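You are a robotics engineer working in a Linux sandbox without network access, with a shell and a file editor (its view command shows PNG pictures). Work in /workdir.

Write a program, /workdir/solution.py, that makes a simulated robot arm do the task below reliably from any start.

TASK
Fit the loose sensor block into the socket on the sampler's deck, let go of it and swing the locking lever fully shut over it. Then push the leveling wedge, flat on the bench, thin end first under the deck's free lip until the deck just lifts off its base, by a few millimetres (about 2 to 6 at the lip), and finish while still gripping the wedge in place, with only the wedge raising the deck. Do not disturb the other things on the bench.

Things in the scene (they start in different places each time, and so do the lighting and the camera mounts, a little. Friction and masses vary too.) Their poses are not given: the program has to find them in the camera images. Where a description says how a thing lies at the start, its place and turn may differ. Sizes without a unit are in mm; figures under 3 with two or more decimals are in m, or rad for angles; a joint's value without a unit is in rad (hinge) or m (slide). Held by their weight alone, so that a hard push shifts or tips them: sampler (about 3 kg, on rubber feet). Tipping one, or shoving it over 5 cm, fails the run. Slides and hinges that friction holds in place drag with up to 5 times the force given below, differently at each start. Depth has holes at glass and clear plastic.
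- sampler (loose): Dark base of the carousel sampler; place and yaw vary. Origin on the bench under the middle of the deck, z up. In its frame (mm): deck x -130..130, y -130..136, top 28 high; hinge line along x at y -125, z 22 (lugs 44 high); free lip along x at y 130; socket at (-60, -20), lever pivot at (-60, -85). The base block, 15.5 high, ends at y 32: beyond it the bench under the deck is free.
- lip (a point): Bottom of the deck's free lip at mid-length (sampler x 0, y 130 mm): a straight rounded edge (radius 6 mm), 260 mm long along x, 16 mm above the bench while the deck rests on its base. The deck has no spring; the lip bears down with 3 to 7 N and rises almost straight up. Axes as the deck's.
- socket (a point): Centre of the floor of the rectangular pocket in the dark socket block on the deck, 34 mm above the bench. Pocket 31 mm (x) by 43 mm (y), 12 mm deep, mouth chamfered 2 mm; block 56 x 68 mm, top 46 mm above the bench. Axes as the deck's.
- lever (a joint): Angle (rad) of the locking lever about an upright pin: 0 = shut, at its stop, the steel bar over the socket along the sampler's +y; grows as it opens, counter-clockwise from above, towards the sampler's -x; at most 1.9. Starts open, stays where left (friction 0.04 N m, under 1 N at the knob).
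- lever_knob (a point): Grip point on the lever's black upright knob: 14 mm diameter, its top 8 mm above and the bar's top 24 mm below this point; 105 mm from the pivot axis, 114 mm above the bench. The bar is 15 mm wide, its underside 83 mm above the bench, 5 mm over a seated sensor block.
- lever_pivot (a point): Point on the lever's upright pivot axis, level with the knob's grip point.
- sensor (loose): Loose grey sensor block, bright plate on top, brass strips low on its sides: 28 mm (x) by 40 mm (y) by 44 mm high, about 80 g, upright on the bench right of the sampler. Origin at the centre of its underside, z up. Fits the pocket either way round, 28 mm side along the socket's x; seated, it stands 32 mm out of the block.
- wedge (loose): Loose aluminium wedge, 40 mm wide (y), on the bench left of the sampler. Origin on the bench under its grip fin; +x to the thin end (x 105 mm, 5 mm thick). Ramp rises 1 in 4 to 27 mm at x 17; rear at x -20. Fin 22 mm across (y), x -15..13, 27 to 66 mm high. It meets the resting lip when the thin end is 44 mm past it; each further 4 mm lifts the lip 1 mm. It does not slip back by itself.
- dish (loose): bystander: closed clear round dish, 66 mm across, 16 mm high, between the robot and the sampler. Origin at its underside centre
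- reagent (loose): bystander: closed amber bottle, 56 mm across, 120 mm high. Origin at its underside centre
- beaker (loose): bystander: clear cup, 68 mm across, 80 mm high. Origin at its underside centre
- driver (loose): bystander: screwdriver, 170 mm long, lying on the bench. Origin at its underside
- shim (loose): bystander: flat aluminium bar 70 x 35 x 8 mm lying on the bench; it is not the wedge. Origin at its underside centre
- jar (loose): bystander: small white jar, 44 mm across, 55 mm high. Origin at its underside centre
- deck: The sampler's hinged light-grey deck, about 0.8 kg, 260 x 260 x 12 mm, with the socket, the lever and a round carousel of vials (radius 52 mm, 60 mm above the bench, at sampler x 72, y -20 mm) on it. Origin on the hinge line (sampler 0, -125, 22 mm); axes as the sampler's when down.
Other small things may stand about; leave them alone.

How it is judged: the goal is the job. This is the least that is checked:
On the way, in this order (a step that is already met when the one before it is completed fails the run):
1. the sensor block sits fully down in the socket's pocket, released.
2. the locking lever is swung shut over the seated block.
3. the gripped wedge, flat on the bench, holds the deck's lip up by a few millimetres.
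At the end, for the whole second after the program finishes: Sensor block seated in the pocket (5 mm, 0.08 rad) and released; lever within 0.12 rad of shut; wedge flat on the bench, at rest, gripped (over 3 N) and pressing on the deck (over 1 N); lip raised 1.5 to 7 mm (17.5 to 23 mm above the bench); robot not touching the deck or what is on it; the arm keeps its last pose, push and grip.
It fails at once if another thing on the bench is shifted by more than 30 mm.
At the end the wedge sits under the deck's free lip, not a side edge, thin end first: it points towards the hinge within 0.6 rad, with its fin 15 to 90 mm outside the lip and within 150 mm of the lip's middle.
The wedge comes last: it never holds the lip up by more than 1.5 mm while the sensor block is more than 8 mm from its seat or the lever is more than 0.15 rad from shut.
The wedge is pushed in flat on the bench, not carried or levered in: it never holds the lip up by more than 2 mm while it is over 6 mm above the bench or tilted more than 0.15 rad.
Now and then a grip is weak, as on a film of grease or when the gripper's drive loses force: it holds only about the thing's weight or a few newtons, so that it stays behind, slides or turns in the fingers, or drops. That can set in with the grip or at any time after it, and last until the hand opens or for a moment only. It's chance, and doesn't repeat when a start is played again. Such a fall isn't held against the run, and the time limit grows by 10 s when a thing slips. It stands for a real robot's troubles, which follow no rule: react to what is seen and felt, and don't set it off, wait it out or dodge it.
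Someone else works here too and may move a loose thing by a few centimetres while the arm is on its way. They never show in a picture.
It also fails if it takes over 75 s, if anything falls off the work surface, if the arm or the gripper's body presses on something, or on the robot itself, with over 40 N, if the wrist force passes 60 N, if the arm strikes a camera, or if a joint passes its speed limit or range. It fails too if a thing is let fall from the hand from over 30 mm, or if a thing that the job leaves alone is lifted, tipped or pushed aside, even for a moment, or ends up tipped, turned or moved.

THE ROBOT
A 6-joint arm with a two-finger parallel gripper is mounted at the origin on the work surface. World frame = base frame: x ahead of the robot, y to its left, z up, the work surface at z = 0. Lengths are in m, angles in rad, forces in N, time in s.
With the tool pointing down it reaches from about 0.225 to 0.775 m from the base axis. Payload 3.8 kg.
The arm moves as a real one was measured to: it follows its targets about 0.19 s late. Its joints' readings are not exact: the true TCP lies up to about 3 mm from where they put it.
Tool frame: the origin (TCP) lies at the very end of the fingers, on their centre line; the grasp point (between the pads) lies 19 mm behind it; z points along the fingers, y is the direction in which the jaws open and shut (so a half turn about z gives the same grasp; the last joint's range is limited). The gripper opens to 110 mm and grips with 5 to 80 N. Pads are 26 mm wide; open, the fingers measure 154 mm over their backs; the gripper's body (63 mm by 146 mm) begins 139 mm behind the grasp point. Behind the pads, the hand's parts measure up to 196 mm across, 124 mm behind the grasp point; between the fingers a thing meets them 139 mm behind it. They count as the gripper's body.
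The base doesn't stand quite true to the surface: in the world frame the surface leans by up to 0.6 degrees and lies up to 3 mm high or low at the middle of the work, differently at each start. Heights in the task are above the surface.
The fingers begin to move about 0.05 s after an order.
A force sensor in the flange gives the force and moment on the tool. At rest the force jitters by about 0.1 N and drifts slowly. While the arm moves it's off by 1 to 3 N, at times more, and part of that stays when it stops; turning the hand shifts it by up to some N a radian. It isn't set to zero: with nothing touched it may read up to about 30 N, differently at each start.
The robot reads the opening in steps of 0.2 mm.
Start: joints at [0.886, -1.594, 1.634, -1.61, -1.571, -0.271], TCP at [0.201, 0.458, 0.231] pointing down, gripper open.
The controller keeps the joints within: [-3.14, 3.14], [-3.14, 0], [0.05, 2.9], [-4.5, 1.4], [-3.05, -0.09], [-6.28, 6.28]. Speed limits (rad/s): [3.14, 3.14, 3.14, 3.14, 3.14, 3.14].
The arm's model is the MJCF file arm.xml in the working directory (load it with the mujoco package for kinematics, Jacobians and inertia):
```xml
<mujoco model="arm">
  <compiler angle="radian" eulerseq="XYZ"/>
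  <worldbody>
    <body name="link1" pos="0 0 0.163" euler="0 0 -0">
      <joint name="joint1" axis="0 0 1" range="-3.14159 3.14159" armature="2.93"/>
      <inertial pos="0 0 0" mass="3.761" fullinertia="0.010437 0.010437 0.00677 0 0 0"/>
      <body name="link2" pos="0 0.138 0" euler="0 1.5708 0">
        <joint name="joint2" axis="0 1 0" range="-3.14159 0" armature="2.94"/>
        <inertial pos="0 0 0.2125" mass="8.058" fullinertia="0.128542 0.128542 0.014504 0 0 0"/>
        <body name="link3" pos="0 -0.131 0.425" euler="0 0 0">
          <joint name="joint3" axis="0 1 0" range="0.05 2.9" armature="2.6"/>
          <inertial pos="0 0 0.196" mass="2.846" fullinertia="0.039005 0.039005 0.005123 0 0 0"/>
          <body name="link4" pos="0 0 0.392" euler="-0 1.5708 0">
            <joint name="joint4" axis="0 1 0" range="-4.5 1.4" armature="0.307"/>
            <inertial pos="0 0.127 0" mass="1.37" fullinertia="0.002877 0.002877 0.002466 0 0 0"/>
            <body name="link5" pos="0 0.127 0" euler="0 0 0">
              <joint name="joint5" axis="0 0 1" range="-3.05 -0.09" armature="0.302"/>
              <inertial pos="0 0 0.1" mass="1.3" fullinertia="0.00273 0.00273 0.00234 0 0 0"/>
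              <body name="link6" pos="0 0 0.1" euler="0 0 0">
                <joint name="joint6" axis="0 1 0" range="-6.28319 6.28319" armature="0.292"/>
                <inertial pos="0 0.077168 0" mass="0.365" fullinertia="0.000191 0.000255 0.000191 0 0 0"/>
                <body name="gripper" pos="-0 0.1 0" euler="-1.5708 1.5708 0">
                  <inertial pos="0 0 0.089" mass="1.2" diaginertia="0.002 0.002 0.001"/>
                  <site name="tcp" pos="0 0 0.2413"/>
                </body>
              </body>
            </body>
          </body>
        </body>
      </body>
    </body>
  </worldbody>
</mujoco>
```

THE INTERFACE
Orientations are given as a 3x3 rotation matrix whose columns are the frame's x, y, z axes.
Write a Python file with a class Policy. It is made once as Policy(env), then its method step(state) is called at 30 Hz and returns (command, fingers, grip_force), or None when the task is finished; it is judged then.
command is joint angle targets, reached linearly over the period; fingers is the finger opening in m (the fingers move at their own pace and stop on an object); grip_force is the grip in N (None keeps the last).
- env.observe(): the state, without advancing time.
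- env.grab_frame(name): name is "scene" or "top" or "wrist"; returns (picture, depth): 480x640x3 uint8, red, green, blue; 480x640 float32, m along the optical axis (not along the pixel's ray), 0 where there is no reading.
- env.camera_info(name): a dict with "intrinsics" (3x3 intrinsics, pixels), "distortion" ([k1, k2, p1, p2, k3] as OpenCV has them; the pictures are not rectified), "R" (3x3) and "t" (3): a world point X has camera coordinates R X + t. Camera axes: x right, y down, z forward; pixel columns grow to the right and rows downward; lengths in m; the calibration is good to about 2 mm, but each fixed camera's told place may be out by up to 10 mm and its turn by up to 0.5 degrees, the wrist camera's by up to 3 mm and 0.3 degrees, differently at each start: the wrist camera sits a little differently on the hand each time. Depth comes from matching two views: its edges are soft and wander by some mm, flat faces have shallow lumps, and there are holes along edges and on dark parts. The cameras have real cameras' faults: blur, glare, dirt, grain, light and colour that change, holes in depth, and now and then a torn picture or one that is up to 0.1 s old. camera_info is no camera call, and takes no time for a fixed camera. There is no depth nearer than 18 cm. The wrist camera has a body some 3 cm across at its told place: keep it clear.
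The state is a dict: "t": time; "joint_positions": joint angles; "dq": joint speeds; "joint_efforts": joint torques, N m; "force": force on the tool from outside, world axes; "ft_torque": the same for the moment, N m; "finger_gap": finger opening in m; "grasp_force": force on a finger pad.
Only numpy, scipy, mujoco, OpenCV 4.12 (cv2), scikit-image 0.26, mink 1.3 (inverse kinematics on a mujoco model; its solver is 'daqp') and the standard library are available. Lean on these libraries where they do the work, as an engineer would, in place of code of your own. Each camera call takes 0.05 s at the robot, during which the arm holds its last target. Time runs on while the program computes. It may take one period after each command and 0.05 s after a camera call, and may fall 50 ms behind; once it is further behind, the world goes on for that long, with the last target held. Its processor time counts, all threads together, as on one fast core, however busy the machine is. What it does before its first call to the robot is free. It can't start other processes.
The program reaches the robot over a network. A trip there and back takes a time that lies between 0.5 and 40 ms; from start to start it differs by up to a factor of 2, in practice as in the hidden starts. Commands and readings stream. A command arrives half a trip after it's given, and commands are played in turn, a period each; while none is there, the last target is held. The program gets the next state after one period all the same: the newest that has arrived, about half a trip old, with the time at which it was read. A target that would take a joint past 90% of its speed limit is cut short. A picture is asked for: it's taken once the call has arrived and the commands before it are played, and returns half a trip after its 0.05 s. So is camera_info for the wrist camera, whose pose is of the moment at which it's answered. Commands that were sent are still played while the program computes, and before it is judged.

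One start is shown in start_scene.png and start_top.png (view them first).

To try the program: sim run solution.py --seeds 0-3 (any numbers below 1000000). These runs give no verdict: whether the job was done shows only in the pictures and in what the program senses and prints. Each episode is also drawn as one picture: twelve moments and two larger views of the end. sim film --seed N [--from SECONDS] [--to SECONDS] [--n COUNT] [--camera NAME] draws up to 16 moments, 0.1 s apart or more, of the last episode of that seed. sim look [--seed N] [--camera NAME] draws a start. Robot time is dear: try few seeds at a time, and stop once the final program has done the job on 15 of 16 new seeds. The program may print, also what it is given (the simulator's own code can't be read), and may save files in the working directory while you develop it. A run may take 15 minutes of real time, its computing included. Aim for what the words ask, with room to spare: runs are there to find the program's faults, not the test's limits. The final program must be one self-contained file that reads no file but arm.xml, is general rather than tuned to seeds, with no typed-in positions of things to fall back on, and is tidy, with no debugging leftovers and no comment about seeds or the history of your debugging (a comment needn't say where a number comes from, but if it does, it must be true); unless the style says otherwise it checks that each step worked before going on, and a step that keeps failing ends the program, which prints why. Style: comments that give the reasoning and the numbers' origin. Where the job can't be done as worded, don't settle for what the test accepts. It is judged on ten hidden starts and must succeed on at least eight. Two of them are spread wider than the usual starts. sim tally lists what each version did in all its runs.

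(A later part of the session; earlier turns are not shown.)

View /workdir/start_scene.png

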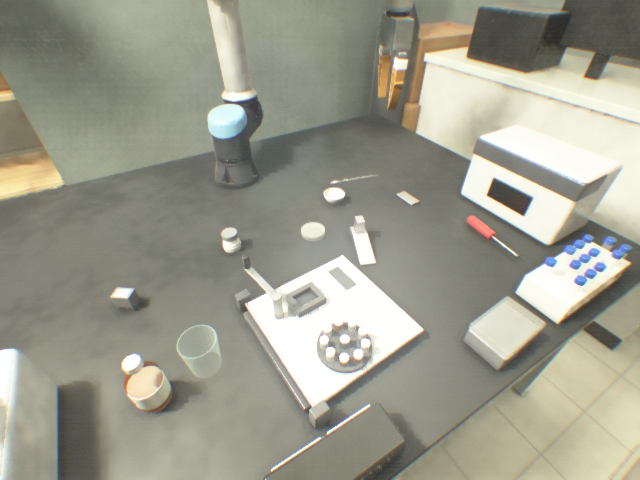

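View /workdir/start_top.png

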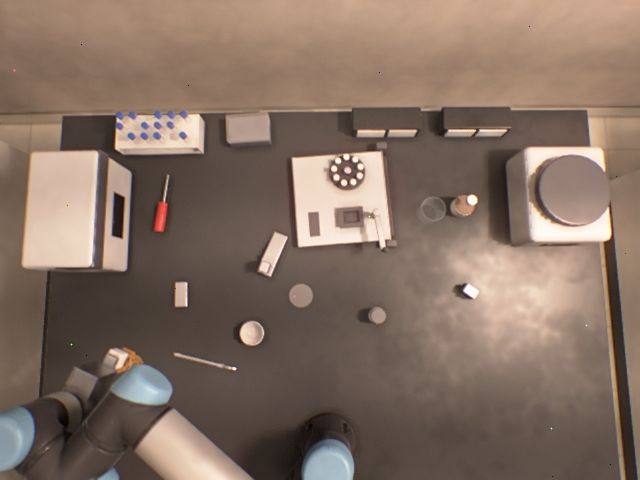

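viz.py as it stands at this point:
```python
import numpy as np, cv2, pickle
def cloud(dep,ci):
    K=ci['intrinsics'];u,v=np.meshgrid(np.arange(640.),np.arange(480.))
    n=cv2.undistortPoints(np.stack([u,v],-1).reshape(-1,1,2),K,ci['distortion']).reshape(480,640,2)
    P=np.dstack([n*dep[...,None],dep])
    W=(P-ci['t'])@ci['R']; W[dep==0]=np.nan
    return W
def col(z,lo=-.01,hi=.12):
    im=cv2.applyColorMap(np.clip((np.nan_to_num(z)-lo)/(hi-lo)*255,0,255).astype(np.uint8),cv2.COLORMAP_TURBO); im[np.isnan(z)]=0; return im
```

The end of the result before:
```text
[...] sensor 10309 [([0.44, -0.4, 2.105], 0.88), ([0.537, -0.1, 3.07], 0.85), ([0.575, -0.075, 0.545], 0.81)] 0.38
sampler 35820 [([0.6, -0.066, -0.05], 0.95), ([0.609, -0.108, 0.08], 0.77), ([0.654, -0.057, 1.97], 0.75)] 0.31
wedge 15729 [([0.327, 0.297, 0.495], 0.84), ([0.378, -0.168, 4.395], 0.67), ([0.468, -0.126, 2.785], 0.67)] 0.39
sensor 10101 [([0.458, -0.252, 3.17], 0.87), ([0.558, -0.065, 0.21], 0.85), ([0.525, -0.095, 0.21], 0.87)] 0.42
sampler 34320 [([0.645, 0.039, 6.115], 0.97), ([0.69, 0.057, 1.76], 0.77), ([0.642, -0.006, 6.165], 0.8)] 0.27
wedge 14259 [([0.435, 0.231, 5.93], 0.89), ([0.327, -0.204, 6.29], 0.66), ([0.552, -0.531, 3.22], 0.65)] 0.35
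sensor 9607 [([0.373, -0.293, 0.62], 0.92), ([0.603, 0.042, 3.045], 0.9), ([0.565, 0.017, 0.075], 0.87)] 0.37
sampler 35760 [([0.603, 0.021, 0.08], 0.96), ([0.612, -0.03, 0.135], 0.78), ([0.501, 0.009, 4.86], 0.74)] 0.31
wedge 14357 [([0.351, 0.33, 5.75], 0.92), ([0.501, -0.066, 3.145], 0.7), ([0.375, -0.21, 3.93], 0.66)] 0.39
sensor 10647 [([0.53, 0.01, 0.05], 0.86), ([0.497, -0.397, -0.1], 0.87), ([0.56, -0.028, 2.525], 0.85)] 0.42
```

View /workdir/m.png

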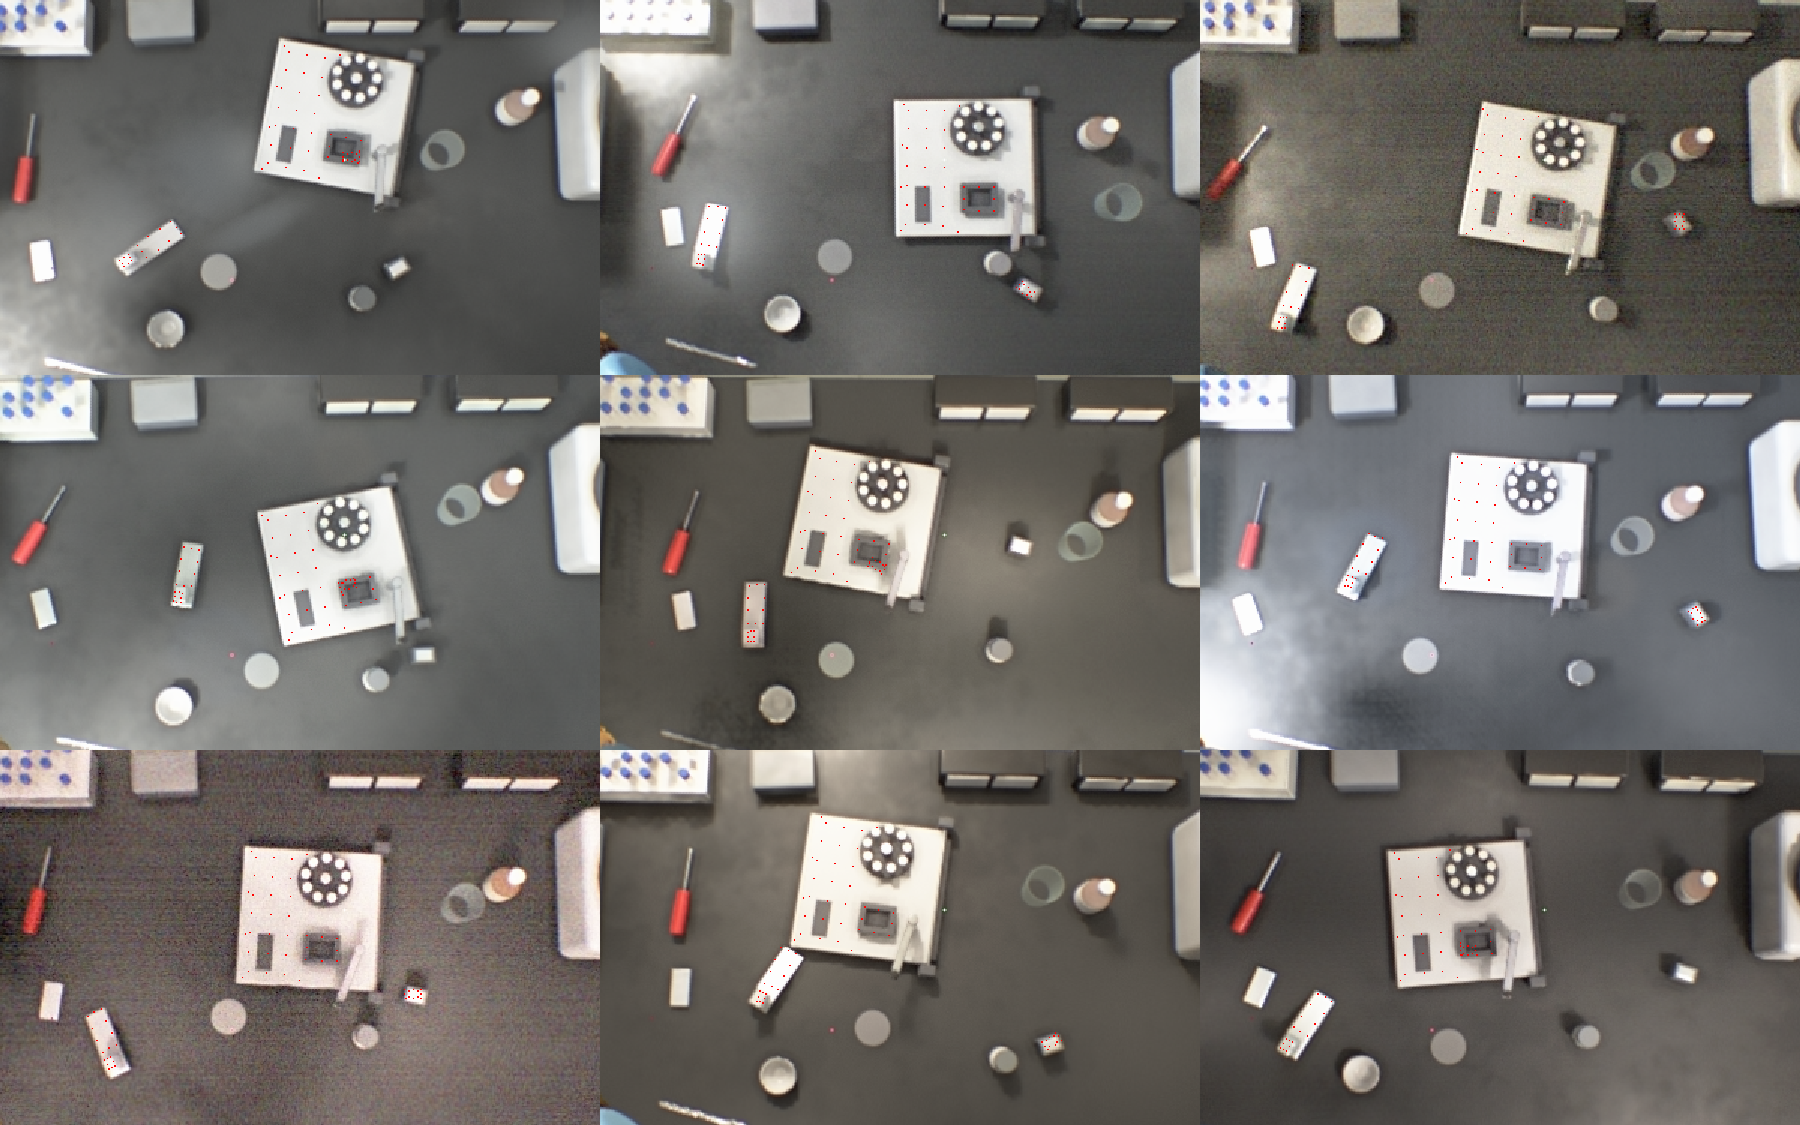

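```bash
cd /workdir; cat > solution.py <<'E'
import cv2
import mink
import mujoco
import numpy as np
from scipy import ndimage, optimize
from scipy.spatial.transform import Rotation

MM = 1e-3
DT = 1 / 30
FLIP = np.diag([1.0, -1.0, -1.0, 1.0])
SOCKET = np.array([-60, -20, 34]) * MM
PIVOT = np.array([-60, -85, 0]) * MM


class Failure(Exception):
    pass


def wrap(angle, period=2 * np.pi):
    return (angle + period / 2) % period - period / 2


def frame(x=0.0, y=0.0, z=0.0, yaw=0.0, pitch=0.0):
    T = np.eye(4)
    T[:3, :3] = Rotation.from_euler("ZY", [yaw, pitch]).as_matrix()
    T[:3, 3] = x, y, z
    return T


def apply(T, points):
    return np.asarray(points) @ T[:3, :3].T + T[:3, 3]


def yaw_of(T):
    return np.arctan2(T[1, 0], T[0, 0])


def lattice(centre, reach, step):
    axes = [c + np.arange(-round(r / s), round(r / s) + 1) * s for c, r, s in zip(centre, reach, step)]
    return np.stack(np.meshgrid(*axes, indexing="ij"), -1).reshape(-1, len(axes))


def posed(poses, pts):
    x, y, z, yaw, pitch = np.asarray(poses, np.float32).T[:, :, None]
    px, py, pz = np.asarray(pts, np.float32).T
    a = np.cos(pitch) * px + np.sin(pitch) * pz
    b = np.cos(pitch) * pz - np.sin(pitch) * px
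    return np.stack([x + np.cos(yaw) * a - np.sin(yaw) * py, y + np.sin(yaw) * a + np.cos(yaw) * py, z + b], -1)


def patch(x0, x1, y0, y1, z, step):
    xs = np.linspace(x0, x1, round((x1 - x0) / step) + 1)
    ys = np.linspace(y0, y1, round((y1 - y0) / step) + 1)
    x, y = (a.ravel() for a in np.meshgrid(xs, ys))
    return np.column_stack([x, y, z(x) if callable(z) else np.full_like(x, z)])


def sides(x0, x1, y0, y1, z):
    h = z if callable(z) else lambda x: z
    c = [(x, y, h(x)) for x, y in ((x0, y0), (x1, y0), (x1, y1), (x0, y1))]
    return [(c[i], c[(i + 1) % 4]) for i in range(4)]


def outline(x0, x1, y0, y1, z, step, grow=0.0):
    return np.vstack([np.linspace(a, b, max(2, round(np.linalg.norm(np.subtract(a, b)) / step)), endpoint=False)
                      for a, b in sides(x0 - grow, x1 + grow, y0 - grow, y1 + grow, z)])


class Model:
    def __init__(self, surface, air, margin):
        groups = surface + air
        self.points = (np.vstack(groups) * MM).astype(np.float32)
        self.weight = np.concatenate([np.full(len(g), 1 / len(g) / len(groups)) for g in groups]).astype(np.float32)
        self.n_surface = sum(map(len, surface))
        self.margin = margin * MM


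def block_model(margin, a=28, b=40, h=44):
    box = (-a / 2, a / 2, -b / 2, b / 2, h)
    step = 2 * margin
    return Model([np.vstack([outline(*box, step, -margin), patch(-a / 5, a / 5, -b / 5, b / 5, h, step)])],
                 [outline(*box, step, margin)], margin)


def ramp(x):
    return np.minimum(27.0, 5 + (105 - x) / 4)


def wedge_model(margin):
    step = 2.5 * margin
    return Model([outline(-15, 13, -11, 11, 66, step, -margin), outline(20, 105, -20, 20, ramp, 2 * step, -margin)],
                 [outline(-15, 13, -11, 11, 66, step, margin),
                  np.vstack([patch(17, 85, y, y, ramp, step) for y in (-20 - margin, 20 + margin)])], margin)


def sampler_model(margin):
    step = 2.5 * margin
    deck = outline(-130, 130, -100, 134, 28, 4 * step, -margin)
    rim = outline(-130, 130, -100, 134, 28, 4 * step, margin)
    return Model([deck[deck[:, 1] > -90], outline(-88, -32, -54, 14, 46, step, -min(margin, 6)), patch(-110, 110, 45, 115, 28, 35)],
                 [rim[rim[:, 1] > -90], outline(-88, -32, -54, 14, 46, step, margin)], margin)


def lever_model(margin):
    return Model([patch(-7.5 + margin, 7.5 - margin, 15, 90, 90, 5)],
                 [np.vstack([patch(x, x, 20, 90, 90, 5) for x in (-7.5 - margin, 7.5 + margin)])], margin)


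class View:
    _maps = {}

    def __init__(self, name, picture, depth, info, plane=None):
        K = np.asarray(info["intrinsics"], float)
        if name not in self._maps:
            u, v = np.meshgrid(np.arange(640), np.arange(480))
            rays = np.dstack([(u - K[0, 2]) / K[0, 0], (v - K[1, 2]) / K[1, 1], np.ones(u.shape)])
            maps = cv2.initUndistortRectifyMap(K, np.asarray(info["distortion"], float), None, K, (640, 480), cv2.CV_32FC1)
            self._maps[name] = (*maps, rays.astype(np.float32))
        mx, my, self.rays = self._maps[name]
        self.picture = cv2.remap(picture, mx, my, cv2.INTER_LINEAR)
        self.depth = cv2.remap(cv2.medianBlur(depth, 3), mx, my, cv2.INTER_NEAREST)
        self.R, t = np.asarray(info["R"], float), np.asarray(info["t"], float)
        self.eye = -self.R.T @ t
        self.P = K @ np.column_stack([self.R, t])
        pts = self.cloud(6)
        pts = pts[(np.abs(pts[:, 2]) < 0.02) & (pts[:, 0] > 0.1)]
        A = np.column_stack([pts[:, :2], np.ones(len(pts))])
        plane = np.array([0, 0, np.percentile(pts[:, 2], 30)])
        for band in (0.010, 0.006, 0.004, 0.003):
            on = np.abs(A @ plane - pts[:, 2]) < band
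            plane = np.linalg.lstsq(A[on], pts[on, 2], rcond=None)[0]
        self.bench = np.eye(4)
        self.bench[2, [0, 1, 3]] = plane

    def cloud(self, stride=1):
        d = self.depth[::stride, ::stride]
        return (self.rays[::stride, ::stride][d > 0] * d[d > 0, None]) @ self.R + self.eye

    def project(self, base, pts):
        P = (self.P @ base).astype(pts.dtype)
        h = pts @ P[:, :3].T + P[:, 3]
        return h[..., 0] / h[..., 2], h[..., 1] / h[..., 2], h[..., 2]

    def behind(self, base, pts):
        u, v, z = self.project(base, pts)
        d = cv2.remap(self.depth, u, v, cv2.INTER_NEAREST)
        return d - z, d > 0

    def score(self, model, base, poses, tol):
        out, n = [], model.n_surface
        for i in range(0, len(poses), 1000):
            r, seen = self.behind(base, posed(poses[i:i + 1000], model.points))
            r /= np.float32(tol)
            solid = np.where(seen[:, :n], 1 / (1 + (r[:, :n] ** 2) ** 2), 0.4)
            air = np.where(seen[:, n:] & (r[:, n:] > -2), np.clip(r[:, n:] - 0.3, 0, 1), 0.6)
            out.append(solid @ model.weight[:n] + air @ model.weight[n:])
        return np.concatenate(out)

    def fit(self, model, base, pose, reach, step, tol):
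        poses = lattice(pose, reach, step)
        s = self.score(model, base, poses, tol)
        w = np.exp((s - s.max()) / 0.01) * (np.abs(poses - poses[s.argmax()]) <= 3.1 * np.asarray(step)).all(1)
        return w @ poses / w.sum(), s.max()


class Arm:
    def __init__(self, env):
        self.env = env
        self.config = mink.Configuration(mujoco.MjModel.from_xml_path("arm.xml"))
        self.task = mink.FrameTask("tcp", "site", position_cost=1.0, orientation_cost=1.0)
        self.state = env.observe()
        self.q = np.array(self.state["joint_positions"])
        T = self.hand()
        self.pose = np.array([*T[:3, 3], yaw_of(T), 0.0])
        self.opening, self.grip = 0.11, 30.0

    def hand(self):
        self.config.update(np.asarray(self.state["joint_positions"]))
        return self.config.get_transform_frame_to_world("tcp", "site").as_matrix() @ FLIP

    def solve(self, pose, q, rounds=2):
        self.task.set_target(mink.SE3.from_matrix(frame(*pose) @ FLIP))
        self.config.update(q)
        for _ in range(rounds):
            self.config.integrate_inplace(mink.solve_ik(self.config, [self.task], 1.0, "daqp", 1e-8), 1.0)
        return self.config.q.copy()

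    def aim(self, pose):
        self.pose = np.array(pose, float)
        self.q = self.solve(self.pose, self.q)

    def near_yaw(self, yaw):
        return self.pose[3] + wrap(yaw - self.pose[3])

    def wait(self, seconds):
        for _ in range(round(seconds / DT)):
            yield

    def settle(self):
        for _ in range(25):
            if np.abs(self.state["joint_positions"] - self.q).max() < 0.001:
                break
            yield

    def follow(self, path, speed=0.6, accel=2.0):
        us = np.linspace(0, 1, 9)
        poses, qs = np.array([path(u) for u in us]), [self.q]
        for p in poses[1:]:
            qs.append(self.solve(p, qs[-1], 3))
        length = np.linalg.norm(np.diff(poses[:, :3], axis=0), axis=1).sum()
        turn = np.abs(np.diff(qs, axis=0)).max() * 8
        T = max(1.875 * length / speed, np.sqrt(5.8 * length / accel), 1.875 * turn / 2.3, np.sqrt(5.8 * turn / 10), 0.1)
        n = int(np.ceil(T / DT))
        for u in np.arange(1, n + 1) / n:
            self.aim(path(u ** 3 * (10 - 15 * u + 6 * u * u)))
            yield

    def move(self, pose, **limits):
        a, b = self.pose.copy(), np.array(pose, float)
        inner = min(0.3, np.hypot(*a[:2]), np.hypot(*b[:2]))

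        def path(u):
            p = a + u * (b - a)
            p[:2] *= max(1.0, inner / np.hypot(*p[:2]))
            return p
        yield from self.follow(path, **limits)

    def lift_to(self, z, **limits):
        yield from self.move([*self.pose[:2], z, *self.pose[3:]], **limits)

    def zero(self):
        yield from self.settle()
        forces = []
        for _ in range(4):
            forces.append(self.state["force"])
            yield
        self.bias = np.mean(forces, axis=0)

    def force(self):
        return self.state["force"] - self.bias

    def creep(self, direction, distance, speed, limit):
        direction = np.asarray(direction, float)
        start = self.pose.copy()
        n = int(np.ceil(distance / speed / DT))
        for i in range(1, n + 9):
            self.aim(start + np.r_[direction * distance * min(1, i / n), 0, 0])
            yield
            if -self.force() @ direction > limit:
                self.aim(start + np.r_[direction * ((self.hand()[:3, 3] - start[:3]) @ direction), 0, 0])
                return True
        return False

    def fingers(self, opening):
        self.opening = opening
        gaps = []
        while len(gaps) < 6 or (np.ptp(gaps[-3:]) > 0.0003 and len(gaps) < 60):
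            yield
            gaps.append(self.state["finger_gap"])


class Policy:
    def __init__(self, env):
        self.env = env
        self.block = block_model(5), block_model(2)
        self.wedge = wedge_model(5), wedge_model(2)
        self.sampler = sampler_model(9), sampler_model(2.5)
        self.lever = lever_model(2.5)
        self.arm = Arm(env)
        self.job = self.run()

    def step(self, state):
        self.arm.state = state
        try:
            next(self.job)
        except StopIteration:
            return None
        except Failure as why:
            self.say(f"giving up: {why}")
            return None
        return self.arm.q, self.arm.opening, self.arm.grip

    def say(self, text):
        print(f"{self.arm.state['t']:5.1f} s  {text}")

    def snap(self, name):
        return View(name, *self.env.grab_frame(name), self.env.camera_info(name))

    def look(self):
        yield from self.arm.settle()
        return self.snap("wrist")

    def survey(self):
        v = self.snap("top")
        pts = apply(np.linalg.inv(v.bench), v.cloud())
        r = np.hypot(*pts[:, :2].T)
        pts = pts[(r > 0.2) & (r < 0.85) & (pts[:, 0] > 0.05)]

        def search(model, pts, lo, hi, cell, yaws):
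            xy = np.unique(np.round(pts[(pts[:, 2] > lo) & (pts[:, 2] < hi), :2] / cell), axis=0) * cell
            P = np.zeros((len(xy) * len(yaws), 5))
            P[:, :2], P[:, 3] = np.repeat(xy, len(yaws), 0), np.tile(yaws, len(xy))
            s = v.score(model, v.bench, P, 0.008)
            return v.fit(model, v.bench, P[s.argmax()], (.009, .009, 0, .1, 0), (.003, .003, 1, .025, 1), 0.008)
        S, q1 = search(self.sampler[0], pts, .022, .034, .012, np.arange(0, 6.28, .105))
        local = apply(np.linalg.inv(frame(*S)), pts)
        pts = pts[(np.abs(local[:, 0]) > 0.155) | (np.abs(local[:, 1]) > 0.15)]
        W, q2 = search(self.wedge[0], pts, .048, .075, .006, np.arange(0, 6.28, .13))
        pts = pts[np.hypot(*(pts[:, :2] - W[:2]).T) > 0.04]
        B, q3 = search(self.block[0], pts, .036, .05, .005, np.arange(0, 3.14, .26))
        self.say(f"top {S.round(3)} {q1:.2f} {W.round(3)} {q2:.2f} {B.round(3)} {q3:.2f}")
        return S, W, B

    def locate(self, v, models, pose, reach, turn, fine_turn):
        m = models[0].margin
        pose, _ = v.fit(models[0], v.bench, pose, (reach, reach, 0, turn, 0), (m, m, 1, 4 * fine_turn, 1), 0.005)
        pose, q = v.fit(models[1], v.bench, pose, (.005, .005, 0, 4 * fine_turn, 0), (.00125, .00125, 1, fine_turn, 1), 0.003)
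        self.say(f"locate {pose.round(4)} {q:.2f} bench {v.bench[2].round(4)}")
        return pose, q

    def run(self):
        arm = self.arm
        S, W, B = self.survey()
        yaw = arm.near_yaw(-np.pi)
        yield from arm.move([B[0] - 0.05, B[1], 0.15, yaw, 0])
        v = yield from self.look()
        B, q = self.locate(v, self.block, B, 0.05, 1.57, 0.04)
        yaw = -4.0 + wrap(B[3] + np.pi / 2 + 4.0, np.pi)
        arm.opening = 0.048
        yield from arm.move([*B[:2], 0.14, yaw, 0])
        z0 = apply(v.bench, B[:3])[2]
        yield from arm.lift_to(z0 + 0.056)
        v = yield from self.look()
        B, q = self.locate(v, self.block, B, 0.01, 0.16, 0.04)
        z0 = apply(v.bench, B[:3])[2]
        yield from arm.move([*B[:2], z0 + 0.052, yaw + wrap(B[3] + np.pi / 2 - yaw, np.pi), 0])
        yield from arm.zero()
        hit = yield from arm.creep((0, 0, -1), 0.035, 0.04, 6)
        yield from arm.fingers(0.0)
        self.say(f"grip {hit} {arm.state['finger_gap']} {arm.state['grasp_force']} {arm.force().round(1)}")
        yield from self.look()
        yield from arm.lift_to(0.16)
        yield from self.look()
        yaw = arm.near_yaw(S[3] + np.pi / 2)
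        p = apply(frame(*S), SOCKET + [0, 0.05, 0])
        yield from arm.move([*p[:2], 0.16, yaw, 0])
        yield from arm.lift_to(0.085)
        v = yield from self.look()
        S, q = self.locate(v, self.sampler, S, 0.036, 0.12, 0.01)
        T = v.bench @ frame(*S)
        p = apply(T, SOCKET)
        yield from arm.move([*p[:2], p[2] + 0.017 + 0.02, arm.near_yaw(S[3] + np.pi / 2), 0])
        yield from self.look()
        yield from arm.zero()
        hit = yield from arm.creep((0, 0, -1), 0.026, 0.01, 5)
        self.say(f"insert {hit} {arm.pose[2] - p[2] - 0.017:.4f} {arm.force().round(1)}")
        yield from self.look()
        yield from arm.fingers(0.048)
        yield from arm.lift_to(0.14)
        v = yield from self.look()
        S, q = self.locate(v, self.sampler, S, 0.009, 0.04, 0.01)
        T = v.bench @ frame(*S)
        L, q = v.fit(self.lever, T, [*PIVOT, 0.95, 0], (0, 0, 0, 1.1, 0), (1, 1, 1, 0.01, 1), 0.004)
        self.say(f"lever {L[3]:.3f} {q:.2f}")
        yaw0 = arm.near_yaw(S[3] + np.pi / 2)

        def knob(a, z=0.1):
            return np.r_[apply(T, PIVOT + [-0.105 * np.sin(a), 0.105 * np.cos(a), z]), yaw0 + a, 0]
        arm.opening = 0.04
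        yield from arm.move(knob(L[3], 0.14))
        yield from self.look()
        yield from arm.zero()
        hit = yield from arm.creep((0, 0, -1), 0.04, 0.05, 6)
        yield from arm.fingers(0.02)
        yield from arm.follow(lambda u: knob(L[3] + u * (0.05 - L[3])), speed=0.2)
        yield from arm.settle()
        hit = yield from arm.creep(T[:3, 0], 0.016, 0.008, 6)
        self.say(f"stop {hit} {apply(np.linalg.inv(T), arm.pose[:3]).round(4)} {arm.force().round(1)}")
        yield from arm.fingers(0.04)
        yield from arm.lift_to(0.15)
        v = yield from self.look()
        L, q = v.fit(self.lever, T, [*PIVOT, 0.95, 0], (0, 0, 0, 1.1, 0), (1, 1, 1, 0.01, 1), 0.004)
        self.say(f"lever {L[3]:.3f} {q:.2f}")
        yaw = arm.near_yaw(W[3] + np.pi)
        yield from arm.move([*apply(frame(*W), [-0.02, 0, 0])[:2], 0.15, yaw, 0])
        v = yield from self.look()
        W, q = self.locate(v, self.wedge, W, 0.05, 0.5, 0.015)
        z0 = apply(v.bench, W[:3])[2]
        arm.opening = 0.044
        yield from arm.move([*W[:2], z0 + 0.078, arm.near_yaw(W[3] + np.pi), 0])
        v = yield from self.look()
        W, q = self.locate(v, self.wedge, W, 0.01, 0.06, 0.015)
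        z0 = apply(v.bench, W[:3])[2]
        yield from arm.move([*W[:2], z0 + 0.074, arm.near_yaw(W[3] + np.pi), 0])
        yield from arm.zero()
        hit = yield from arm.creep((0, 0, -1), 0.039, 0.04, 6)
        arm.grip = 50
        yield from arm.fingers(0.0)
        self.say(f"grip {hit} {arm.state['finger_gap']} {arm.state['grasp_force']} {arm.force().round(1)}")
        yield from self.look()
        yield from arm.lift_to(0.09)
        yield from self.look()
        p = apply(T, [0, 0.25, 0])
        yield from arm.move([*p[:2], 0.09, arm.near_yaw(S[3] + np.pi / 2), 0])
        yield from arm.lift_to(p[2] + 0.043)
        v = yield from self.look()
        yield from arm.zero()
        hit = yield from arm.creep((0, 0, -1), 0.016, 0.008, 3)
        self.say(f"down {hit} {arm.pose[2] - p[2]:.4f} {arm.force().round(1)}")
        yield from self.look()
        hit = yield from arm.creep(-T[:3, 1], 0.075, 0.025, 20)
        self.say(f"push {hit} {arm.force().round(1)}")
        yield from self.look()
E
cat > rec.py <<'E'

# ---- development recorder (appended to solution.py by mk.sh) ----
import pickle as _pk, os as _os, time as _tm
class _Env:
    def __init__(s, env): s.e=env; s.f=None; s.last=None; s.pol=None; s.buf=[]
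    def observe(s): return s.e.observe()
    def grab_frame(s,n): s.last=(n,s.e.grab_frame(n)); return s.last[1]
    def camera_info(s,n):
        i=s.e.camera_info(n)
        if s.f is None:
            name='data/r_%06d.pkl'%int(abs(i['t'][0]+i['t'][1])*1e7%1e6); print('log',name); s.f=open(name,'wb')
        if s.last: _pk.dump(('frame',n,s.last[1],i,s.pol.arm.state,s.pol.arm.hand()),s.f); s.f.flush(); s.last=None
        return i
_P=Policy
class Policy(_P):
    def __init__(s,env):
        s._e=_Env(env); s._e.pol=s; _P.__init__(s,s._e)
    def step(s,st):
        r=_P.step(s,st)
        if s._e.f: _pk.dump(('state',st,s.arm.pose.copy(),s.arm.hand()[:3,3],s.arm.opening),s._e.f); s._e.f.flush()
        return r
E
cat > mk.sh <<'E'
cat solution.py rec.py > dev.py; sim run dev.py --seeds $1
E
cat > lg.py <<'E'
import pickle,numpy as np,cv2
def load(n):
    F,S=[],[]
    with open(f'data/r_{n}.pkl','rb') as f:
        while True:
            try: r=pickle.load(f)
            except Exception: break
            (F if r[0]=='frame' else S).append(r[1:])
    return F,S
def trace(n,a,b,k=1):
    F,S=load(n)
    b0=None
    for st,pose,p,op in [s for s in S if a<=s[0]['t']<=b][::k]:
        if b0 is None: b0=st['force']
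        print(f"{st['t']:.2f}",(pose[:3]*1e3).round(1),((p-pose[:3])*1e3).round(1),(st['force']-b0).round(1),f"gap {st['finger_gap']*1e3:.1f} gf {st['grasp_force']:.1f}")
def sheet(n,idx=None,cols=4,depth=False,out='m.png'):
    from viz import cloud,col
    F,S=load(n); I=[]
    for i,f in enumerate(F):
        if idx is not None and i not in idx: continue
        im=f[1][0][...,::-1].copy(); cv2.putText(im,f"{i} t={f[3]['t']:.1f}",(5,20),0,.7,(0,0,255),2); I.append(im)
        if depth: I.append(col(cloud(f[1][1],f[2])[...,2]))
    while len(I)%cols: I.append(I[0]*0)
    cv2.imwrite(out,np.vstack([np.hstack(I[i:i+cols]) for i in range(0,len(I),cols)]))
E
sh mk.sh 4-5
```

```text
seed 4: ran (36.83 s, 0.12 s of it while the program computed)
  peaks (forces smoothed over 0.04 s; joint_speed as a share of its limit): {'wrist_N': 14.18, 'joint_speed': 0.69}
  printed:
    log data/r_633691.pkl
      0.0 s  top [0.64  0.046 0.    6.113 0.   ] 0.96 [0.417 0.255 0.    0.049 0.   ] 0.93 [ 0.592 -0.246  0.     2.532  0.   ] 0.85
      2.9 s  locate [ 0.6013 -0.2426  0.      2.8297  0.    ] 0.91 bench [-7.4e-03  7.0e-04  1.0e+00  3.3e-03]
      5.6 s  locate [ 0.6011 -0.2467  0.      2.857   0.    ] 0.89 bench [-0.003   0.0021  1.      0.0014]
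      7.7 s  grip False 0.026144 29.998411238193512 [-0.6  0.2  1.2]
     11.0 s  locate [0.6472 0.0533 0.     6.1902 0.    ] 0.68 bench [-4.4e-03  2.6e-03  1.0e+00  8.0e-04]
     13.1 s  insert True 0.0123 [-2.6  1.   6.1]
     14.5 s  locate [0.6457 0.0556 0.     6.1958 0.    ] 0.64 bench [-0.0046  0.0026  1.      0.0011]
     14.5 s  lever 1.411 0.99
     21.8 s  stop True [-0.0521  0.0199  0.1   ] [-7.4  1.4  4.3]
     22.9 s  lever -0.029 0.94
     24.6 s  locate [0.4216 0.2602 0.     0.0466 0.    ] 0.88 bench [-9.6e-03  7.0e-04  1.0e+00  2.8e-03]
     25.7 s  locate [0.4217 0.2592 0.     0.0496 0.    ] 0.90 bench [-9.6e-03  7.0e-04  1.0e+00  3.1e-03]
     27.8 s  grip False 0.019912000000000003 49.994263730400235 [-0.3 -0.7 -0.2]
     31.8 s  down True 0.0404 [0.4 0.6 3.8]
     35.4 s  push False [1.1 3.9 2.2]
seed 5: ran (38.96 s, 0.11 s of it while the program computed)
  peaks (forces smoothed over 0.04 s; joint_speed as a share of its limit): {'wrist_N': 15.68, 'joint_speed': 0.7}
  printed:
    log data/r_474840.pkl
      0.0 s  top [ 0.619 -0.074  0.     6.177  0.   ] 0.97 [0.513 0.238 0.    5.881 0.   ] 0.81 [ 0.441 -0.401  0.     2.109  0.   ] 0.91
      3.2 s  locate [ 0.4487 -0.399   0.      2.1727  0.    ] 0.90 bench [ 4.0e-04  9.2e-03  1.0e+00 -3.0e-03]
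      4.8 s  locate [ 0.4491 -0.4008  0.      2.1486  0.    ] 0.88 bench [ 7.0e-04  8.9e-03  1.0e+00 -3.3e-03]
      6.9 s  grip False 0.026144 30.000728170853108 [-0.5  0.1  1.8]
     11.6 s  locate [ 0.6209 -0.0704  0.      6.2331  0.    ] 0.75 bench [-3.0e-04  1.1e-02  1.0e+00 -2.9e-03]
     14.8 s  insert True 0.0006 [-2.8 -1.1  6.2]
     16.3 s  locate [ 0.6196 -0.07    0.      6.2245  0.    ] 0.69 bench [-3.00e-04  1.15e-02  1.00e+00 -2.60e-03]
     16.3 s  lever 1.463 0.99
     23.3 s  stop True [-0.0543  0.0199  0.1   ] [-7.5 -1.9  2.3]
     24.5 s  lever -0.017 0.95
     25.9 s  locate [0.5086 0.2439 0.     5.8344 0.    ] 0.91 bench [-0.0021  0.0105  1.     -0.0025]
     27.0 s  locate [0.5096 0.2423 0.     5.8531 0.    ] 0.90 bench [-0.0021  0.0106  1.     -0.0025]
     29.2 s  grip False 0.01976 49.98131298532826 [-0.9 -0.3  1.9]
     33.4 s  down True 0.0342 [-0.8 -0.8  5.1]
     36.8 s  push False [0.3 3.9 3.5]
seed 4 drawn, picture: /workdir/pics/film_11_4.png
seed 5 drawn, picture: /workdir/pics/film_11_5.png
2 run
```

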